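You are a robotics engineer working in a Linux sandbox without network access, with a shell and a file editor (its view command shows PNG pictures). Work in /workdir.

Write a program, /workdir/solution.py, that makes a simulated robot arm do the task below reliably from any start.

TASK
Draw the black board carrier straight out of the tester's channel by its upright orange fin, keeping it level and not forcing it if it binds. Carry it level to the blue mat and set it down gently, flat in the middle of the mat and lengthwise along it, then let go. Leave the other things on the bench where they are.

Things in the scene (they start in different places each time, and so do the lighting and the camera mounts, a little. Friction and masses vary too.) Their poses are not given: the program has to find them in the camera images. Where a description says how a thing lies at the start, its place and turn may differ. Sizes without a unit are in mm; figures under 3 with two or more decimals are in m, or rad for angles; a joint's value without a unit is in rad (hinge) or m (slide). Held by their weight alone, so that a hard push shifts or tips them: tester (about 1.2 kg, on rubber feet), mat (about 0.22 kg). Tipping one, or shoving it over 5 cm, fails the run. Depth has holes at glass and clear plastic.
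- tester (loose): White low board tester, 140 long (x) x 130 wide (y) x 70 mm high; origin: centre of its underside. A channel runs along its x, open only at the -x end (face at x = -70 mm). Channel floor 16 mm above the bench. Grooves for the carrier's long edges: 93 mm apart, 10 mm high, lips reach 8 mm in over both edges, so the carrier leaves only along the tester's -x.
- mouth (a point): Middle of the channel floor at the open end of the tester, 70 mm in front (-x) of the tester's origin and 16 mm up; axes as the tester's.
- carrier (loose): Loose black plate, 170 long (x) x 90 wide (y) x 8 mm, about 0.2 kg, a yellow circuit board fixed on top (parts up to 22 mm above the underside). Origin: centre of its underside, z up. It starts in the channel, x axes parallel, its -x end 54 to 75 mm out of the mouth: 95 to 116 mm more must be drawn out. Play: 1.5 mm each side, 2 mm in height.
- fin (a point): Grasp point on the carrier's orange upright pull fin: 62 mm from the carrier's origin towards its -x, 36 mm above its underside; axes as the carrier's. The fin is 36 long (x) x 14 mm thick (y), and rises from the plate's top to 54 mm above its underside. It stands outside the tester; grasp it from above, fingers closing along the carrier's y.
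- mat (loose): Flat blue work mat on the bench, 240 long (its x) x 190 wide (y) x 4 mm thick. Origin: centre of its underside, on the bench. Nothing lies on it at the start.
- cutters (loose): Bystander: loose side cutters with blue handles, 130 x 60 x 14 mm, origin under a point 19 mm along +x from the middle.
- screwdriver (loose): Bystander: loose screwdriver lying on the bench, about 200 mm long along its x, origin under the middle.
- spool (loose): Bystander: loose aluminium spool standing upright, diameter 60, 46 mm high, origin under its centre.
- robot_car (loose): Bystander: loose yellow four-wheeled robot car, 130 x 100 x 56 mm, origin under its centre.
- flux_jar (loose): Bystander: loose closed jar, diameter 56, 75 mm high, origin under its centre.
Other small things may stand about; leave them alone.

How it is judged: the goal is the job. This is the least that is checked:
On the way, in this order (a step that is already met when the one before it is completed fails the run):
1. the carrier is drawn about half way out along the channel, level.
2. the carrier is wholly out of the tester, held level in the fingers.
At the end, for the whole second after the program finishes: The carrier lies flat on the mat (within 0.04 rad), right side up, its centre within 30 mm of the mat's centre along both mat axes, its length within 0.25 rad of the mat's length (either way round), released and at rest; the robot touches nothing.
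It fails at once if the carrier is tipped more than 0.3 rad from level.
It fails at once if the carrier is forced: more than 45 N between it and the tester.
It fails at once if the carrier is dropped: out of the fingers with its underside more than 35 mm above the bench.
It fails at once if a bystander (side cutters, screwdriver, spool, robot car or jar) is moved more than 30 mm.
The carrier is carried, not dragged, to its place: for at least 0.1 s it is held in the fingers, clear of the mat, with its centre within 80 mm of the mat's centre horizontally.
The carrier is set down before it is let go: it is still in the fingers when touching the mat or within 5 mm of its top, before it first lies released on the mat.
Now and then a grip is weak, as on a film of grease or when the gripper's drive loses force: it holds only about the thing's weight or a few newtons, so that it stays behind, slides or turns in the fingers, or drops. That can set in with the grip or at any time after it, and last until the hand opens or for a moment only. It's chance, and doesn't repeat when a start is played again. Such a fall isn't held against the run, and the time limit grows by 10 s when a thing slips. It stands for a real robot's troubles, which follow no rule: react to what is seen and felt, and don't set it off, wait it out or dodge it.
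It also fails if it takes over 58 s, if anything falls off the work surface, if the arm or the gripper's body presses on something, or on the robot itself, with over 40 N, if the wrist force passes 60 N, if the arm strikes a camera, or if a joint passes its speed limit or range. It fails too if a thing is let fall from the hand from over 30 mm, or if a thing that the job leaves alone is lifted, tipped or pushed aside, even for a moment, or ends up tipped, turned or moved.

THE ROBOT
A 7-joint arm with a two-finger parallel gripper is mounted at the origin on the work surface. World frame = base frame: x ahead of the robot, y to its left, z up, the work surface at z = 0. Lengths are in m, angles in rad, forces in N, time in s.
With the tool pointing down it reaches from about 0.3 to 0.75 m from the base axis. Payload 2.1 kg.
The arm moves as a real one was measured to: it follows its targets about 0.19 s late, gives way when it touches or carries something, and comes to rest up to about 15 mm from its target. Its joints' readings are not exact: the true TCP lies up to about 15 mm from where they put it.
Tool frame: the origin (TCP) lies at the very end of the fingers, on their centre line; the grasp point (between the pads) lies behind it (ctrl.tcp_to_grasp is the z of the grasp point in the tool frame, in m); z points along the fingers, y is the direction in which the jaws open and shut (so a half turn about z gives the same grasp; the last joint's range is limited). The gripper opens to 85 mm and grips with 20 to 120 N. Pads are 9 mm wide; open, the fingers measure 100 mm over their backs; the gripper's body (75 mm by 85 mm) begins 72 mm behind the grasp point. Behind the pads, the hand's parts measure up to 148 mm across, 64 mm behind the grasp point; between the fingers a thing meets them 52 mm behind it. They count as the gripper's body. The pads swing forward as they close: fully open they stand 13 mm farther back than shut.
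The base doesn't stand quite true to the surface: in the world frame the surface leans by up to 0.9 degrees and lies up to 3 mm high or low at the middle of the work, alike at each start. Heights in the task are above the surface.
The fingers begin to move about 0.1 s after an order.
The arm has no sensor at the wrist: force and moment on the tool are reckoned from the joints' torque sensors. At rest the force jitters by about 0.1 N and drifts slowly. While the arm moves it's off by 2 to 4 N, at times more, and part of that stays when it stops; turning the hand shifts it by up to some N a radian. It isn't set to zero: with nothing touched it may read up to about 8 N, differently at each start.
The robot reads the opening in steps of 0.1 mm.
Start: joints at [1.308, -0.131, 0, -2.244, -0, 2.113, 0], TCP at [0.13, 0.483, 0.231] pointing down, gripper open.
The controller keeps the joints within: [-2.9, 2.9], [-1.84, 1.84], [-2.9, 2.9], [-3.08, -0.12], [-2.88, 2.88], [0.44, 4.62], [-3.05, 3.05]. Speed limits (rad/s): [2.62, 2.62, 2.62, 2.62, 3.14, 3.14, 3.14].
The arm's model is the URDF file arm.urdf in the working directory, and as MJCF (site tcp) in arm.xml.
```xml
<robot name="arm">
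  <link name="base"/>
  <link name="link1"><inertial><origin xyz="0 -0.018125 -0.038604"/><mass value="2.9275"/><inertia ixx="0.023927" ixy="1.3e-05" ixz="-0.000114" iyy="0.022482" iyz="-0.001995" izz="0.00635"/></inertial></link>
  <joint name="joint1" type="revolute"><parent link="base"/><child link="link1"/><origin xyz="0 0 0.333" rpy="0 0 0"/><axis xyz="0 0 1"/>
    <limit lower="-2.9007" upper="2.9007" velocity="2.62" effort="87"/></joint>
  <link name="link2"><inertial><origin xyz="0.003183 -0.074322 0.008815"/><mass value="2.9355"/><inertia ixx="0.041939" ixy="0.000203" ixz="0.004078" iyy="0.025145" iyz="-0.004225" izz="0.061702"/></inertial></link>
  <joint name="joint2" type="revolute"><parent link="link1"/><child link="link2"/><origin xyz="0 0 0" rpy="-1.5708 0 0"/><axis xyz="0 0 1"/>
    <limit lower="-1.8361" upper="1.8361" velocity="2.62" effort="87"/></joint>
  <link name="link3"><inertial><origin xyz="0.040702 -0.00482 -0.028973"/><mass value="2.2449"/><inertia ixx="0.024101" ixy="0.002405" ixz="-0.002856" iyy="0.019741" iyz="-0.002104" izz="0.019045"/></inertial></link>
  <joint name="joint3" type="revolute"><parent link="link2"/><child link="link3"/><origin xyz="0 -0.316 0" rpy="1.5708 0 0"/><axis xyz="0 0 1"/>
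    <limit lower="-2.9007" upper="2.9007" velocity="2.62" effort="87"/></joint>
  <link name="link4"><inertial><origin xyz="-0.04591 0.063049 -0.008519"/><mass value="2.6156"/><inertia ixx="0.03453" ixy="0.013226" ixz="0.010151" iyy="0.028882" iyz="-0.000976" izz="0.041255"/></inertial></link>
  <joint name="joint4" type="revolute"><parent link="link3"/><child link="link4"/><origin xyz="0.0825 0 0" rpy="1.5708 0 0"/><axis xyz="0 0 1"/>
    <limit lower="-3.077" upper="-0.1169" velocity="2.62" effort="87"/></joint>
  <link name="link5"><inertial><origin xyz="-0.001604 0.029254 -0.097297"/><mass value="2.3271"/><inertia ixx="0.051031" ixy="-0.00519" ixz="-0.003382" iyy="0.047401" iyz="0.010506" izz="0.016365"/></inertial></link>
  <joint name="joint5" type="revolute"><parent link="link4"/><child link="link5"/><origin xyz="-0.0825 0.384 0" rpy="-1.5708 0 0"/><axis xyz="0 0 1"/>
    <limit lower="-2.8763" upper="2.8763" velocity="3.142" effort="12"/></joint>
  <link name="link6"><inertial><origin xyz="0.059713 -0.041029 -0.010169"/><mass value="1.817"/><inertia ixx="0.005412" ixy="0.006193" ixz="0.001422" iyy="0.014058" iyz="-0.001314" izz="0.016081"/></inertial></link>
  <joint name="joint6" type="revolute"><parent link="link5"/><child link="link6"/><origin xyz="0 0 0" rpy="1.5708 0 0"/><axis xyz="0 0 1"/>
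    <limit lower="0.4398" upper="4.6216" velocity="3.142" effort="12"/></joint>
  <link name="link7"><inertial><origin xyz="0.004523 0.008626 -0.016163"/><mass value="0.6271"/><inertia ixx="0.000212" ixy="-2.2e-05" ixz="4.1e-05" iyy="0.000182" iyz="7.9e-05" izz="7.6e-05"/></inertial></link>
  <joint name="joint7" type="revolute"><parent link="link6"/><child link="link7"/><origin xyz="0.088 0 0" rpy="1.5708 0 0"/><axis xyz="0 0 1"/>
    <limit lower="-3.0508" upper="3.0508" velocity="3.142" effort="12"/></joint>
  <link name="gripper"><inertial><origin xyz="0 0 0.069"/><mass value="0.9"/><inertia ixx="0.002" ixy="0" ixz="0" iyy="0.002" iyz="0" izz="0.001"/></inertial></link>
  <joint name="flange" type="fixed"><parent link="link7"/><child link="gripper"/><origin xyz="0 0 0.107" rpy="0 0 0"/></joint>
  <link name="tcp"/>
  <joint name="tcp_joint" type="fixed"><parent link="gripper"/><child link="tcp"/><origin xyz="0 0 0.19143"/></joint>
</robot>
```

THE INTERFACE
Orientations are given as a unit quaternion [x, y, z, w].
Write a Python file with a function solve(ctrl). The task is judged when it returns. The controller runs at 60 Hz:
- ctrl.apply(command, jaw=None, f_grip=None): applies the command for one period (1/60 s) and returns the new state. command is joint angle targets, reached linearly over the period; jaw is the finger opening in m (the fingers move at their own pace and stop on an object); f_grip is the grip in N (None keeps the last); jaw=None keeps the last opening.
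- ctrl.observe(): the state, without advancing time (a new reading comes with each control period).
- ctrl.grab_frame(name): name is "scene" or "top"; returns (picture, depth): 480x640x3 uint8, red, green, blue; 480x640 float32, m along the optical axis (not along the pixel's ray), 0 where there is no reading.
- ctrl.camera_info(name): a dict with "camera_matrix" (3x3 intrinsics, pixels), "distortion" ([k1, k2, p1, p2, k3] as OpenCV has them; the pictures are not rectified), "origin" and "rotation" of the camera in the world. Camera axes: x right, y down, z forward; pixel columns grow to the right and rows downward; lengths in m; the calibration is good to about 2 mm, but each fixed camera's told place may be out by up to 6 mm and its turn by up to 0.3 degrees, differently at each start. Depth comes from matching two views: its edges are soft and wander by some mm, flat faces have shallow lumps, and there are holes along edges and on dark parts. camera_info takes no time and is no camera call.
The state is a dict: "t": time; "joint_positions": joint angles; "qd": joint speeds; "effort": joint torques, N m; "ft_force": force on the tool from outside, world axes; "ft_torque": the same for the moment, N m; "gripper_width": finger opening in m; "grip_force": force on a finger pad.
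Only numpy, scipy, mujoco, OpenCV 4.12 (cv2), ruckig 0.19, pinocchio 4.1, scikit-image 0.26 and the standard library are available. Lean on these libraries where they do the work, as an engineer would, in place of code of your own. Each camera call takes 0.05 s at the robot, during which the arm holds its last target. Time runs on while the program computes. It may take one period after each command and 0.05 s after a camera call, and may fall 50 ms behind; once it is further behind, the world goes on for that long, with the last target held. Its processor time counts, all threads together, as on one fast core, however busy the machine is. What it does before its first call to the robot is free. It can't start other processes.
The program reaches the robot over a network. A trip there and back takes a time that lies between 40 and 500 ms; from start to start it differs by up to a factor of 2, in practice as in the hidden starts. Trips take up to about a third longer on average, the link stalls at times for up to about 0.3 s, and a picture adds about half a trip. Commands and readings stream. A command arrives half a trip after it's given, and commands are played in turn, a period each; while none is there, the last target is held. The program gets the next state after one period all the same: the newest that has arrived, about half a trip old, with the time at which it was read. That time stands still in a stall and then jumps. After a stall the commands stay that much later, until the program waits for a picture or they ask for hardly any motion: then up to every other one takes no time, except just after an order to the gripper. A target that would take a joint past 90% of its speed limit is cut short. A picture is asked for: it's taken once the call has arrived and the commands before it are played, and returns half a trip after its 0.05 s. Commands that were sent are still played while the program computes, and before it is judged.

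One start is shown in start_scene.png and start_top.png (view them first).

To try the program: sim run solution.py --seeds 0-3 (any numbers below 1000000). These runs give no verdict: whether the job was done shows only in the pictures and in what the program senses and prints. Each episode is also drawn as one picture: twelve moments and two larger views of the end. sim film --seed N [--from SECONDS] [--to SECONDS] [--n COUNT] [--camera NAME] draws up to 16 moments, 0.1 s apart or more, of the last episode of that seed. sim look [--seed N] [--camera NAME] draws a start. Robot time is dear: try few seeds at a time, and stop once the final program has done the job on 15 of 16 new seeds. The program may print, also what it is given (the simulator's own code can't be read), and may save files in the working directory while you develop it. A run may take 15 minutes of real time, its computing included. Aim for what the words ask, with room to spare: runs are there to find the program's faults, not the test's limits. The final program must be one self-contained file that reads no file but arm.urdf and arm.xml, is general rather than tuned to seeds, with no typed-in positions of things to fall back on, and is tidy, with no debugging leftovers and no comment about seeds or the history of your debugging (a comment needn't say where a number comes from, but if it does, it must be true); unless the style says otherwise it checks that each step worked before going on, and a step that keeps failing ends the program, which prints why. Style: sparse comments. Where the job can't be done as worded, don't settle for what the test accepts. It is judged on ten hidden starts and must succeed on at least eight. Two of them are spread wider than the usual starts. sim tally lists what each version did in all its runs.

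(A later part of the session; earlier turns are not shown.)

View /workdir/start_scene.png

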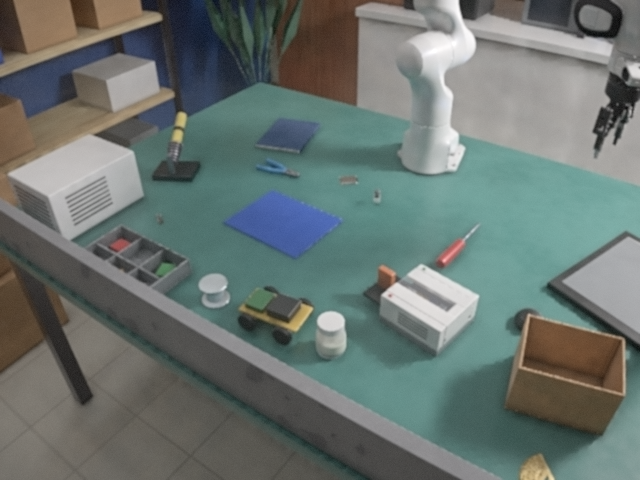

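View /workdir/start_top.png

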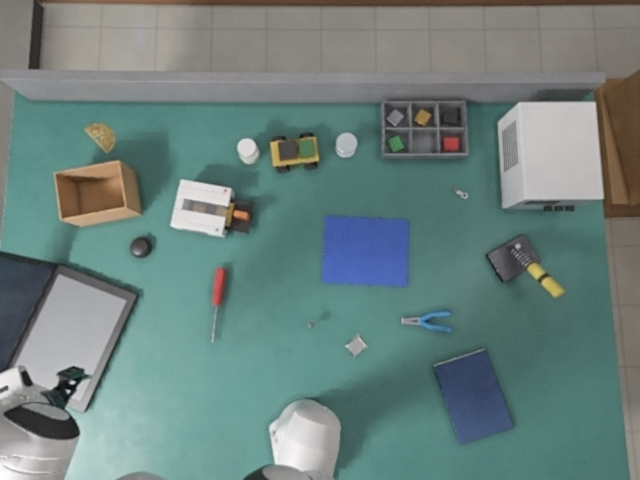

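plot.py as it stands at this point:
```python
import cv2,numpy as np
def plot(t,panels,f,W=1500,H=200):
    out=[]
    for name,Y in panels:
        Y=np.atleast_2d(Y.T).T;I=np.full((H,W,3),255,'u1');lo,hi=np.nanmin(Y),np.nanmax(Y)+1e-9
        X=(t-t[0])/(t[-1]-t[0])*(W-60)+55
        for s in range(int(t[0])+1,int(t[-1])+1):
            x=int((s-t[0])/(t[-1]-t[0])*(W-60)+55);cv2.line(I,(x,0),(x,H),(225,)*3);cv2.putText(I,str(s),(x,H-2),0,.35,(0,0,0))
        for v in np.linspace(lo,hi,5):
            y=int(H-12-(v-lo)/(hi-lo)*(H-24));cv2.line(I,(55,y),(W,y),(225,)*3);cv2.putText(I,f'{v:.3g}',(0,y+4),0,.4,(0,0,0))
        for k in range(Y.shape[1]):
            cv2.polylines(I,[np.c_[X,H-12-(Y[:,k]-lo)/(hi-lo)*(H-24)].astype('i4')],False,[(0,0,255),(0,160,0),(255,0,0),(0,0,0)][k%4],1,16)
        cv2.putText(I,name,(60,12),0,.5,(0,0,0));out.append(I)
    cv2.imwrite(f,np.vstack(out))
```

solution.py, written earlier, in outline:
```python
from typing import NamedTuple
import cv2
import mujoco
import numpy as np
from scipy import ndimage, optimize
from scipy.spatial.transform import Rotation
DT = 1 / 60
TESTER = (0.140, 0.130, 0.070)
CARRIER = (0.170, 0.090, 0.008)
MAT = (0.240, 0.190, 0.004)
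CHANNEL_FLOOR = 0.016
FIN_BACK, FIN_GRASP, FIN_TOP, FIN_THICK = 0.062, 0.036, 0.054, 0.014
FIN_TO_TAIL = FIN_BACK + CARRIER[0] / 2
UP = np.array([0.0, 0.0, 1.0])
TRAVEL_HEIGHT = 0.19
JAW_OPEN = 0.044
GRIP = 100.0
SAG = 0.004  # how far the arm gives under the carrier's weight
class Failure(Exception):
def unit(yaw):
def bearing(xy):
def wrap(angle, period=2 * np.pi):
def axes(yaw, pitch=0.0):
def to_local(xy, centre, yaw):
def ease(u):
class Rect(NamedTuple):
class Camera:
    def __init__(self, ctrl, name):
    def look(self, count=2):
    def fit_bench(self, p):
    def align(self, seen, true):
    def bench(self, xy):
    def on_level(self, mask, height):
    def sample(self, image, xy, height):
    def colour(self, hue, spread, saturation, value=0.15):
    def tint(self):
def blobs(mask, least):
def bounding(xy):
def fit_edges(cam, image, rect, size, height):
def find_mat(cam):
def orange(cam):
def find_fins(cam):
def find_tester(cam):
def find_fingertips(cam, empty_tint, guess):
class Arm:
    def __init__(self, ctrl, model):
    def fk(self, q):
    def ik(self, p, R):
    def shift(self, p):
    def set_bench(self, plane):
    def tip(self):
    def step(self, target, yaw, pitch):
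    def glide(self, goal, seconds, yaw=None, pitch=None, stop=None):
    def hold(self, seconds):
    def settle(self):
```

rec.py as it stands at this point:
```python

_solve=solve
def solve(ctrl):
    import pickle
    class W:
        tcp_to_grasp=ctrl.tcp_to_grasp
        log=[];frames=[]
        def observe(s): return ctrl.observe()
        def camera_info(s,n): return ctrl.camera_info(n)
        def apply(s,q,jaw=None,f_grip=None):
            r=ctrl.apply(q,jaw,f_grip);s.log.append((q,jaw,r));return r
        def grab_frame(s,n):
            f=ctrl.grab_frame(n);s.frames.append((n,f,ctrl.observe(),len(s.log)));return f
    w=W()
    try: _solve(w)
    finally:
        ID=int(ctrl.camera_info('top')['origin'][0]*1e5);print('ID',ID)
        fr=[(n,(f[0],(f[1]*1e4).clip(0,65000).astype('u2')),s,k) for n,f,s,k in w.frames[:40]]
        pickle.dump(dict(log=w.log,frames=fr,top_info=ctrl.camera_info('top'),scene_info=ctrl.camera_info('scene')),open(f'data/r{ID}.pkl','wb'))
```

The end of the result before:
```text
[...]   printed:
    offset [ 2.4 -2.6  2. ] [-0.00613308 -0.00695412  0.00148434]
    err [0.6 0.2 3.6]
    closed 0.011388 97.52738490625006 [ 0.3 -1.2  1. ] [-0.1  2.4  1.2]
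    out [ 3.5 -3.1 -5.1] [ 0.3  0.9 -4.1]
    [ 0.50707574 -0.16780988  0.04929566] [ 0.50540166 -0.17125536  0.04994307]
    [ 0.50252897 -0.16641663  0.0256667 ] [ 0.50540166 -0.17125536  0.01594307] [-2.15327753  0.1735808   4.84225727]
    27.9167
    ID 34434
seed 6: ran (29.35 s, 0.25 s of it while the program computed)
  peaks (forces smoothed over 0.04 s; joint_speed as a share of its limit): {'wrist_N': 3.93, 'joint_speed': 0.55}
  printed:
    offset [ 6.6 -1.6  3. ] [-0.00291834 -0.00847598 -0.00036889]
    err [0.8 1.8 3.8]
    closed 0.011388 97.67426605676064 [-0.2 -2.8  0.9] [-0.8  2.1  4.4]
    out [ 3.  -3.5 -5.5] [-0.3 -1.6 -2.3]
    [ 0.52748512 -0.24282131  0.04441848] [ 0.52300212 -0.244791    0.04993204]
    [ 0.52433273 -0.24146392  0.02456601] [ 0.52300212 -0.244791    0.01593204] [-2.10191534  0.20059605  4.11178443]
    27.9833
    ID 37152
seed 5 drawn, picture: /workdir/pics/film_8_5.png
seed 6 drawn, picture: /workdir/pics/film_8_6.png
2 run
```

```bash
cd /workdir; cat > rv.py <<'E'
import sys,pickle
from solution import *
from plot import plot
class Replay:
    tcp_to_grasp=-.0187
    def __init__(s,ID):
        s.d=pickle.load(open(f'data/r{ID}.pkl','rb'));s.i=0;s.fr=s.d['frames'];s.st=s.fr[0][2]
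    def camera_info(s,n): return s.d[n+'_info']
    def observe(s): return s.st
    def grab_frame(s,n):
        nn,f,s.st,k=s.fr[s.i];assert nn==n,(nn,n,s.i);s.i+=1;return f[0],f[1].astype('f4')/1e4
model=mujoco.MjModel.from_xml_path('arm.xml')
def shots(ID):
    r=Replay(ID);a=Arm(r,model);cams={n:Camera(r,n) for n in('top','scene')};out=[];last=None
    for i,(n,f,s,k) in enumerate(r.fr):
        if (n,k)==last or k==0: continue
        last=(n,k);p=a.fk(s['joint_positions'])[0];c=cams[n]
        if p[2]>.15: p=np.array([.52,-.1 ,0])
        uv=cv2.projectPoints(((p-c.origin)@c.R)[None],np.zeros(3),np.zeros(3),c.K,c.dist)[0].ravel().astype(int)
        w=(80,60) if p[2] else (160,120)
        x,y=np.clip(uv[0]-w[0]+20,0,640-2*w[0]),np.clip(uv[1]-w[1],0,480-2*w[1])
        I=cv2.resize(f[0][y:y+2*w[1],x:x+2*w[0],::-1],(560,420),interpolation=cv2.INTER_CUBIC);cv2.putText(I,f"{ID} {s['t']:.1f} #{i}",(5,20),0,.6,(0,255,255),2);out.append(I)
    return out
def curves(ID):
    r=Replay(ID);a=Arm(r,model);L=r.d['log'];t=np.array([l[2]['t'] for l in L])
    pc=np.array([a.fk(l[0])[0] for l in L]);pm=np.array([a.fk(l[2]['joint_positions'])[0] for l in L])
    er=np.array([cv2.Rodrigues(a.fk(l[2]['joint_positions'])[1]@a.fk(L[max(i-16,0)][0])[1].T)[0].ravel() for i,l in enumerate(L)])
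    e=pm-pc[np.maximum(np.arange(len(L))-16,0)]
    plot(t,[('z',np.c_[pc[:,2],pm[:,2]].clip(0,.12)),('y',np.c_[pc[:,1],pm[:,1]]),('err',(e*1e3).clip(-15,15)),('rot deg',np.degrees(er).clip(-2,2)),('F',np.array([l[2]['ft_force'] for l in L])),('M',np.array([l[2]['ft_torque'] for l in L])),('w',np.array([l[2]['gripper_width']*1e3 for l in L]).clip(0,20)),('grip',np.array([l[2]['grip_force'] for l in L]))],'p.png',H=170)
if __name__=='__main__':
    o=sum([shots(i) for i in sys.argv[1:]],[]);o+=[o[0]*0]*(-len(o)%4)
    cv2.imwrite('d.png',np.vstack([np.hstack(o[i:i+4]) for i in range(0,len(o),4)]));curves(sys.argv[1])
E
python3 rv.py 34434 37152
```

View /workdir/d.png

View /workdir/p.png

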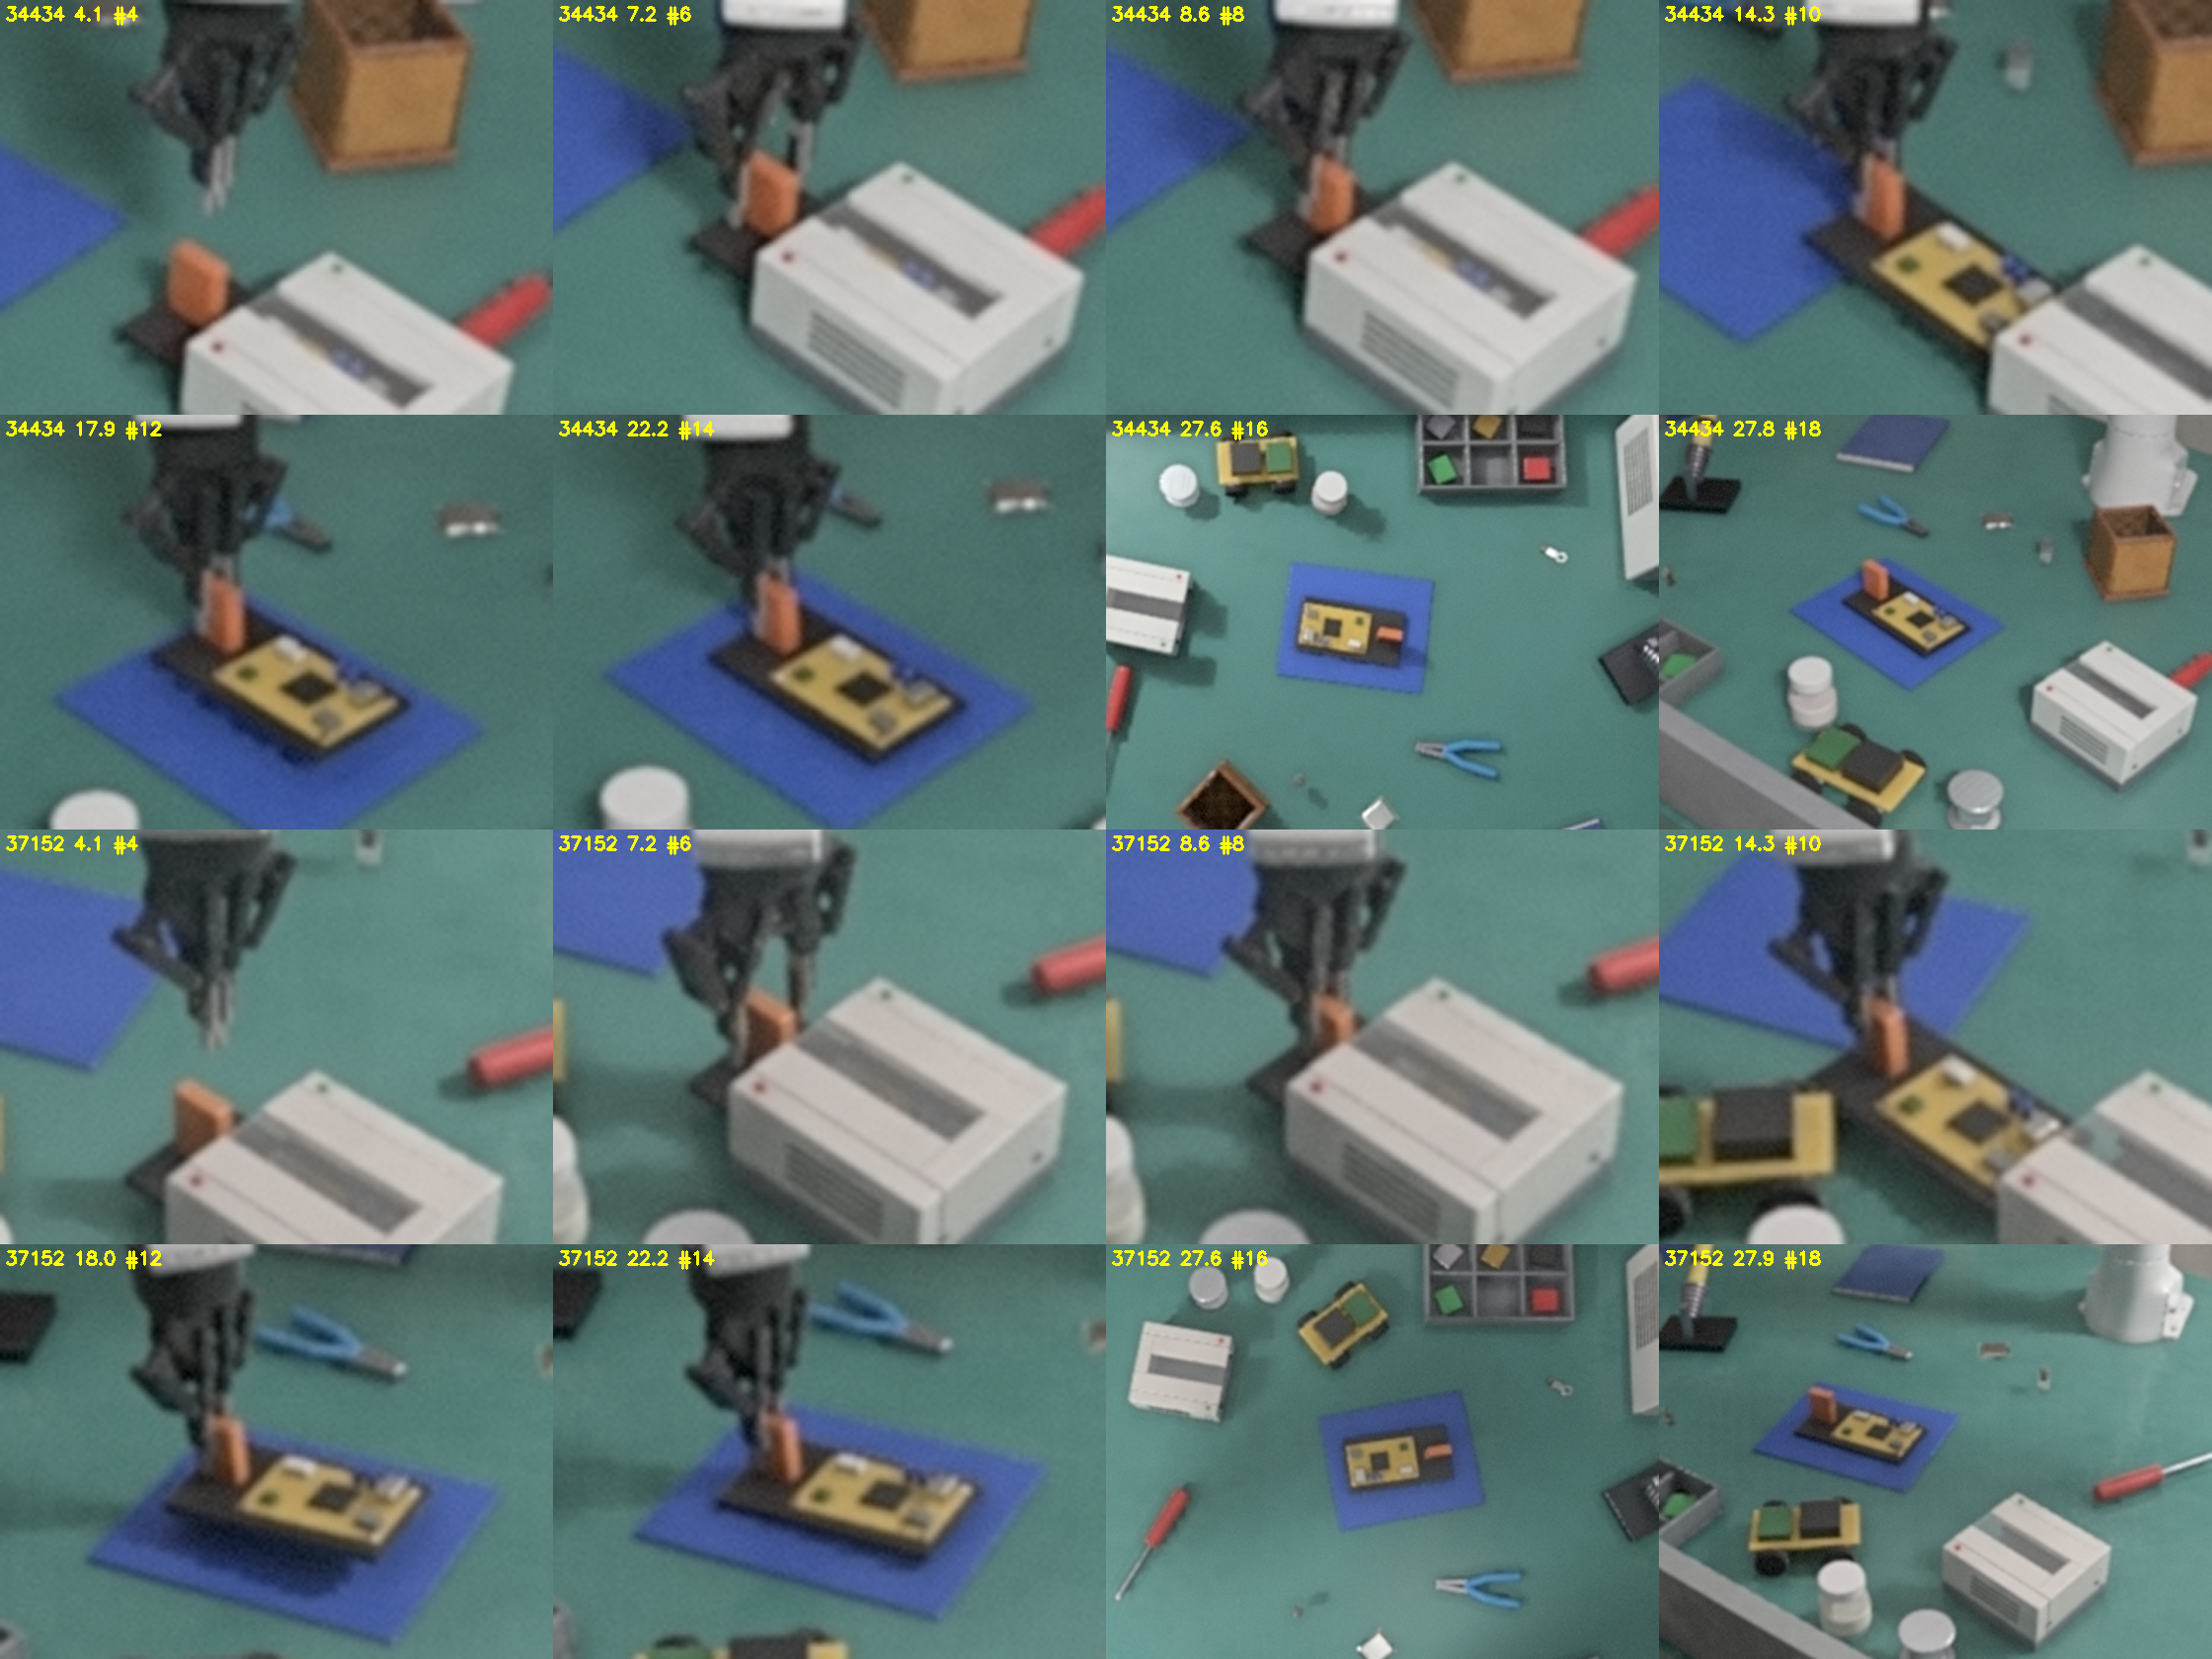

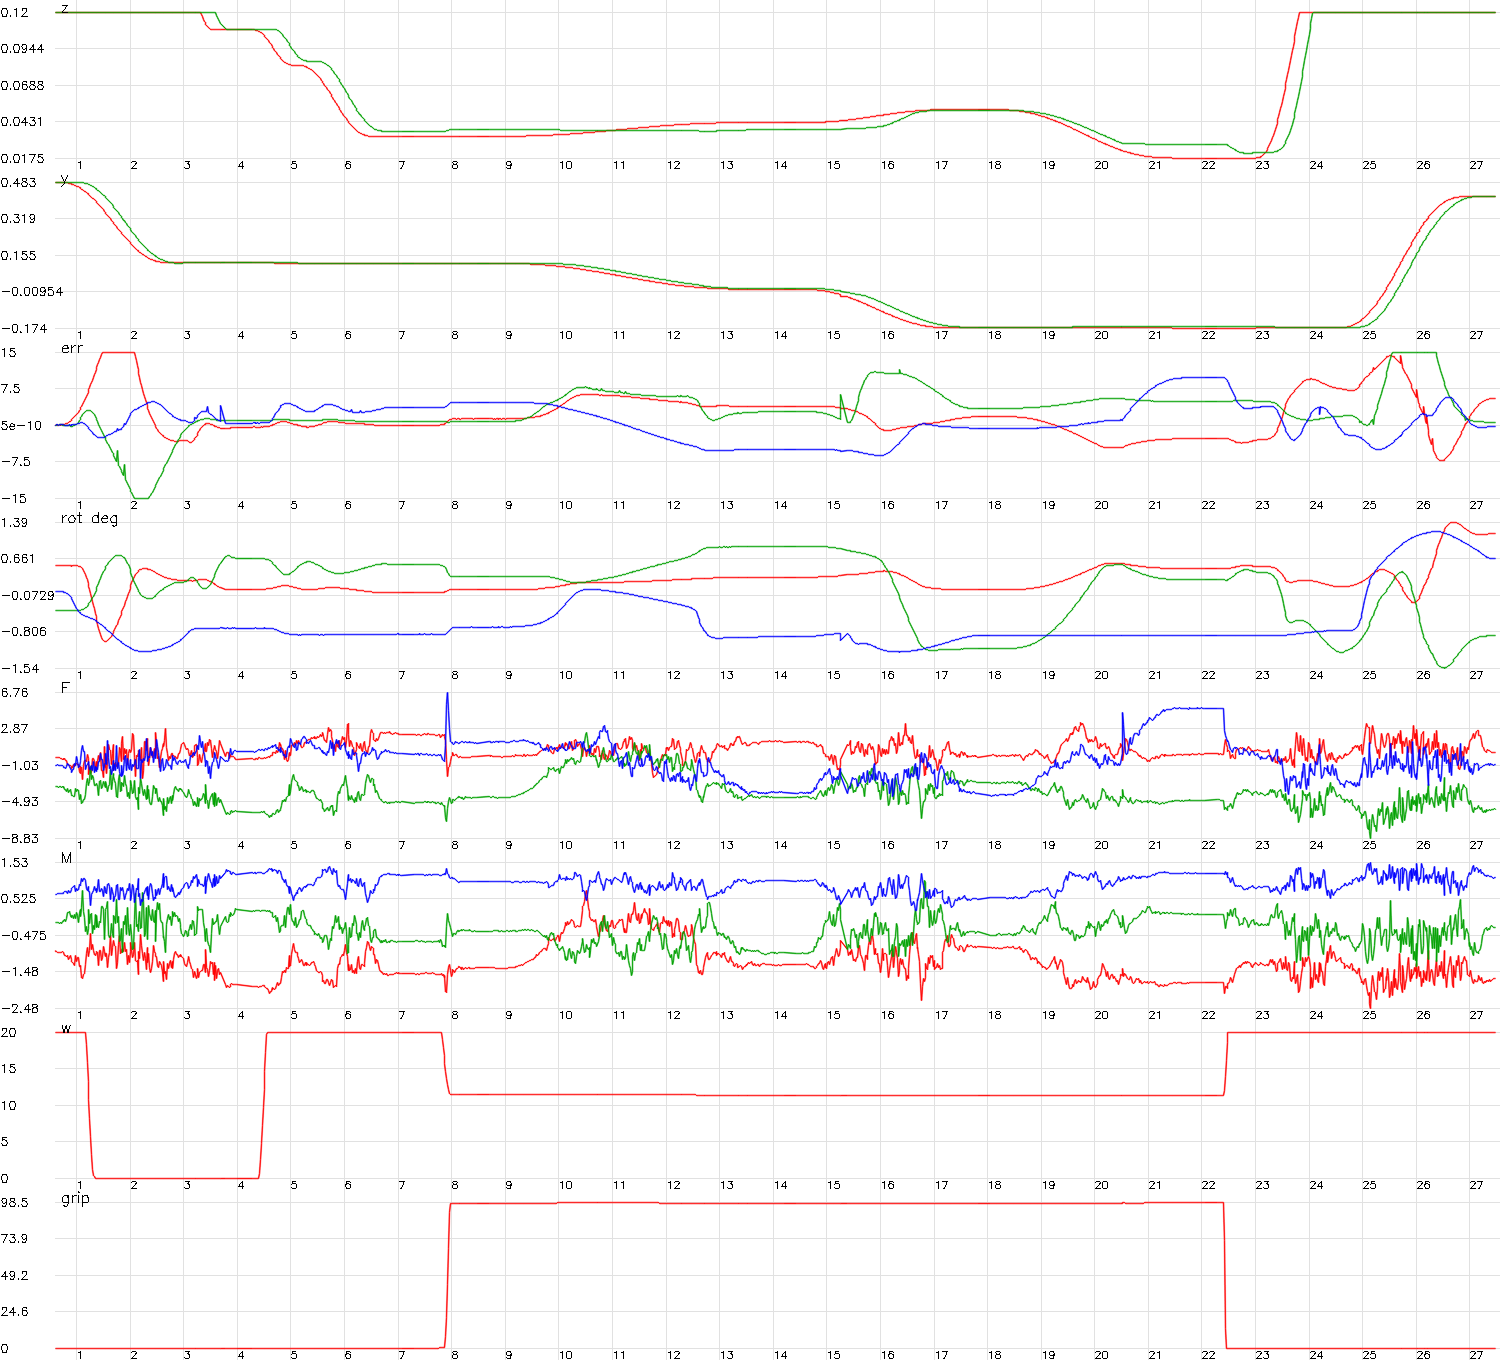

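```bash
cd /workdir; cat > v5.py <<'E'
from rv import *
out=[]
for ID in (34434,37152):
    r=Replay(ID);top,scene=Camera(r,'top'),Camera(r,'scene');top.look();scene.look();mat=find_mat(top);scene.align(find_mat(scene),mat)
    r.i=16;top.look();scene.look();m2=find_mat(top);print(mat,m2)
    (fin,h),=find_fins(top);y=mat.yaw+wrap(bearing(mat.centre-fin.centre)-mat.yaw,np.pi)*0
    y=bearing(mat.centre-fin.centre);y=y+wrap(mat.yaw-y,np.pi)
    c=fit_edges(top,top.rgb[...,2]-top.rgb[...,0]*0,Rect(fin.centre+.062*unit(y),y),CARRIER,.012) if 0 else fit_edges(top,-(top.rgb[...,2]-top.rgb[...,1]).clip(0),Rect(fin.centre+.062*unit(y),y),CARRIER,.010)
    print('carrier',to_local(c.centre,*mat),c.yaw-mat.yaw,'fin',to_local(fin.centre,*c),h)
    for cam in(top,scene):
        L=to_local(cam.xy,*c);box=(abs(L[...,0])<.09)&(abs(L[...,1])<.05)
        Y=box&cam.colour(48,12,.35,.3);Ye=ndimage.binary_erosion(Y)
        print(Y.sum(),Ye.sum(),'h',np.percentile(cam.height[Ye],[10,50,90])-.004,'hsv',np.median(cam.hsv[Ye],0), 'fin hsv',np.median(cam.hsv[box&orange(cam)],0))
        P=to_local(cam.on_level(Y,np.median(cam.height[Ye])),*c);print(np.percentile(P,[0,2,98,100],axis=0).T.round(4),np.polyfit(L[Ye][:,0],cam.height[Ye],1))
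        D=(abs(L[...,0]+.06)<.02)&(abs(abs(L[...,1])-.028)<.01)&(cam.hsv[...,2]<.35);print('plate',np.median(cam.height[D])-.004,np.median(cam.hsv[D],0))
        g=np.stack(np.meshgrid(np.arange(-.1,.1,.0005),np.arange(-.06,.06,.0005)),-1)@axes(c.yaw)[:2,:2].T+c.centre
        I=np.dstack([cam.sample(cam.rgb[...,k],g,.016) for k in(2,1,0)]).astype('u1')
        H=cv2.applyColorMap((np.nan_to_num(cam.sample(cam.height,g,.016))/.03*255).clip(0,255).astype('u1'),cv2.COLORMAP_TURBO)
        out.append(np.vstack([I,H]))
cv2.imwrite('d.png',np.hstack(out))
E
python3 v5.py
```

View /workdir/d.png

```text
Rect(centre=array([ 0.51445173, -0.10991575]), yaw=np.float64(1.4241952699574332)) Rect(centre=array([ 0.51446058, -0.10990647]), yaw=np.float64(1.4240541890655711))
carrier [0.00887863 0.00908503] -0.0341452320968596 fin [-0.06044595 -0.00143053] 0.05694867866086349
633 484 h [0.00682066 0.00936068 0.01219624] hsv [43.846134    0.47176474  0.76862746] fin hsv [17.599993    0.46382967  0.6392157 ]
[[-0.0332 -0.0311  0.0696  0.0755]
 [-0.0376 -0.0357  0.033   0.0363]] [0.00657489 0.01330724]
plate 0.008263600518567669 [29.999544    0.0422535   0.28039217]
565 423 h [0.00747028 0.00956598 0.01187672] hsv [42.49998     0.43733326  0.69411767] fin hsv [16.39233    0.5384614  0.5862745]
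[[-0.0346 -0.0309  0.0744  0.0786]
 [-0.0374 -0.0363  0.0247  0.0305]] [-0.0022944   0.01366844]
plate 0.007345869947712328 [20.816303    0.1467889   0.21372549]
Rect(centre=array([ 0.51067523, -0.18402105]), yaw=np.float64(1.7708588317916234)) Rect(centre=array([ 0.51062157, -0.18402617]), yaw=np.float64(1.770520956035136))
Traceback (most recent call last):
  File "/workdir/v5.py", line 6, in <module>
    (fin,h),=find_fins(top);y=mat.yaw+wrap(bearing(mat.centre-fin.centre)-mat.yaw,np.pi)*0
    ^^^^^^^^
ValueError: too many values to unpack (expected 1)
```

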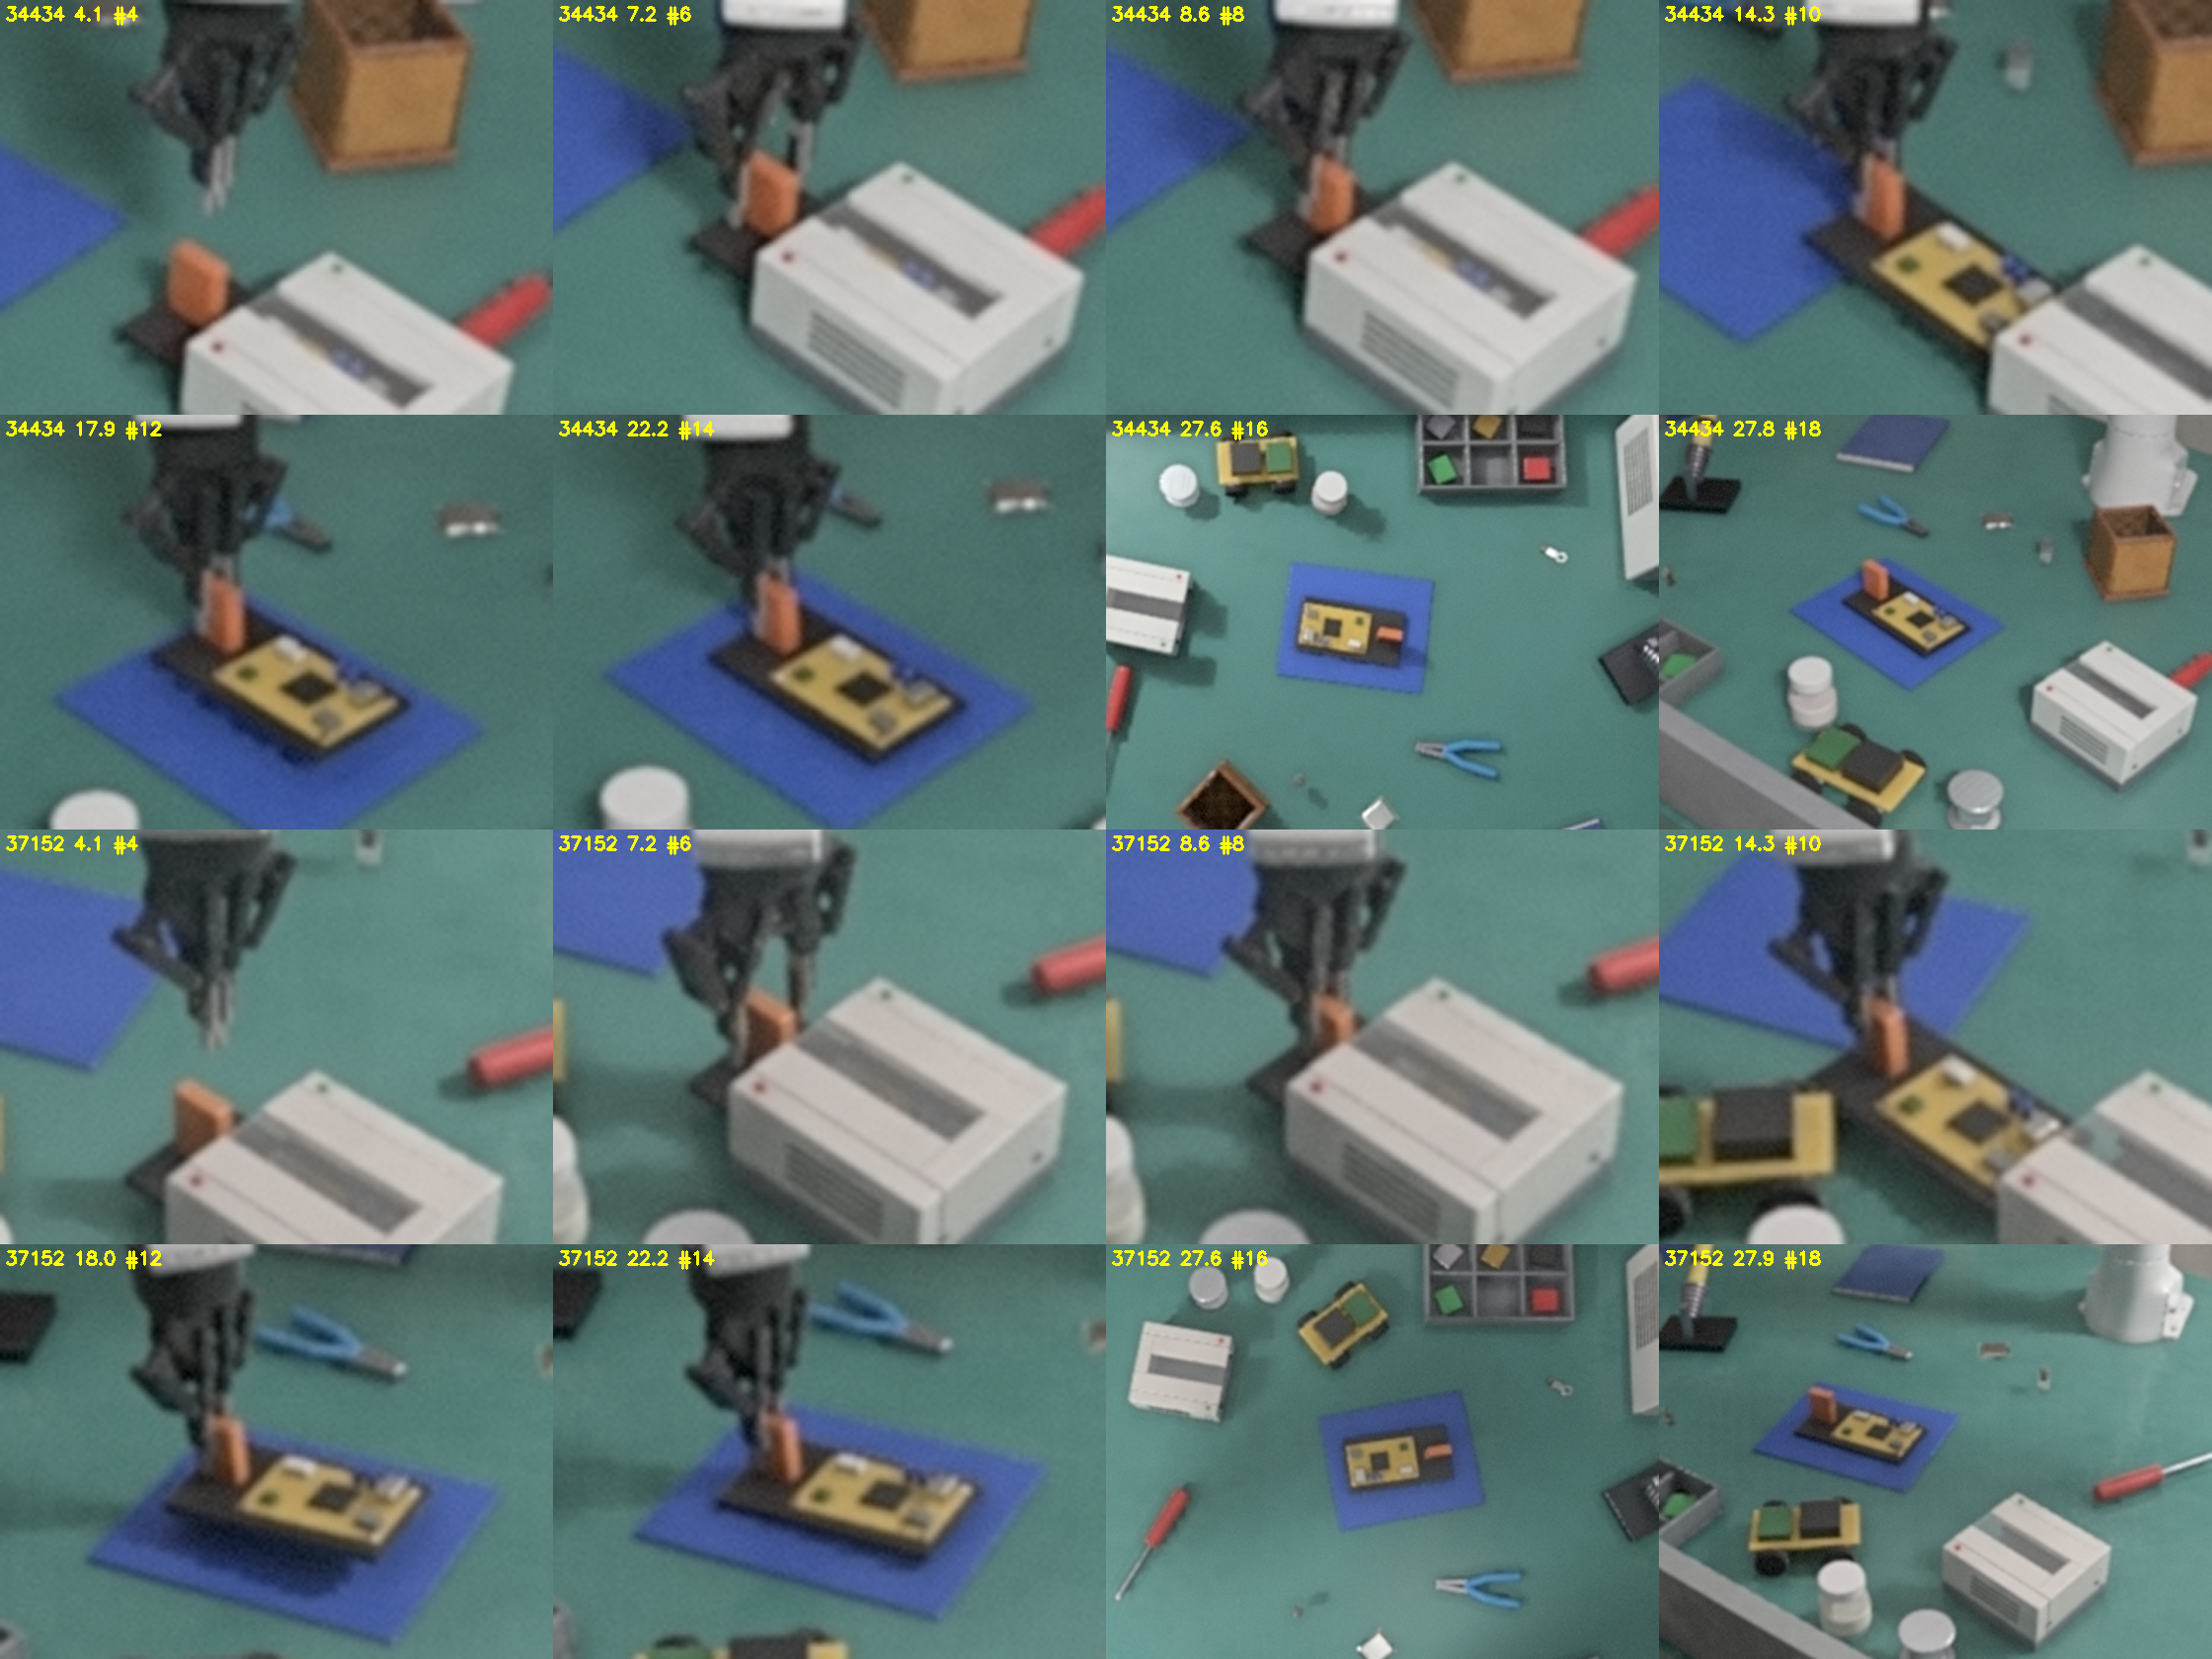

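```bash
cd /workdir; sed -i 's/(fin,h),=find_fins(top);/print(find_fins(top));fin,h=min(find_fins(top),key=lambda f:np.linalg.norm(f[0].centre-mat.centre));/' v5.py; python3 v5.py
```

View /workdir/d.png

```text
Rect(centre=array([ 0.51445173, -0.10991575]), yaw=np.float64(1.4241952699574332)) Rect(centre=array([ 0.51446058, -0.10990647]), yaw=np.float64(1.4240541890655711))
[(Rect(centre=array([ 0.49730235, -0.15952368]), yaw=np.float64(1.556898620646318)), np.float64(0.05694867866086349))]
carrier [0.00887863 0.00908503] -0.0341452320968596 fin [-0.06044595 -0.00143053] 0.05694867866086349
633 484 h [0.00682066 0.00936068 0.01219624] hsv [43.846134    0.47176474  0.76862746] fin hsv [17.599993    0.46382967  0.6392157 ]
[[-0.0332 -0.0311  0.0696  0.0755]
 [-0.0376 -0.0357  0.033   0.0363]] [0.00657489 0.01330724]
plate 0.008263600518567669 [29.999544    0.0422535   0.28039217]
565 423 h [0.00747028 0.00956598 0.01187672] hsv [42.49998     0.43733326  0.69411767] fin hsv [16.39233    0.5384614  0.5862745]
[[-0.0346 -0.0309  0.0744  0.0786]
 [-0.0374 -0.0363  0.0247  0.0305]] [-0.0022944   0.01366844]
plate 0.007345869947712328 [20.816303    0.1467889   0.21372549]
Rect(centre=array([ 0.51067523, -0.18402105]), yaw=np.float64(1.7708588317916234)) Rect(centre=array([ 0.51062157, -0.18402617]), yaw=np.float64(1.770520956035136))
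[(Rect(centre=array([0.66089869, 0.64092875]), yaw=np.float64(1.5875932999089466)), np.float64(0.08572537067977673)), (Rect(centre=array([ 0.51961321, -0.23522982]), yaw=np.float64(1.8294807981593053)), np.float64(0.0563353158048814))]
carrier [ 0.00646873 -0.00231425] -0.03974849453222862 fin [-0.05853447  0.00140637] 0.0563353158048814
525 400 h [0.00776944 0.01046443 0.01380489] hsv [42.26413     0.44701415  0.62352943] fin hsv [19.999985    0.43124992  0.54019606]
[[-0.0324 -0.0298  0.0711  0.0758]
 [-0.0354 -0.034   0.0294  0.0355]] [-0.02649603  0.01493098]
plate 0.008571058064288086 [2.1428596e+02 4.4776093e-02 2.4901961e-01]
453 328 h [0.00862474 0.01098591 0.01285626] hsv [41.69489     0.41978553  0.6019608 ] fin hsv [18.461525   0.5105551  0.3745098]
[[-0.0336 -0.0312  0.0721  0.0758]
 [-0.0372 -0.0361  0.0209  0.0261]] [0.00145166 0.01485853]
plate 0.008070678808862326 [19.999949    0.11999992  0.19803922]
```

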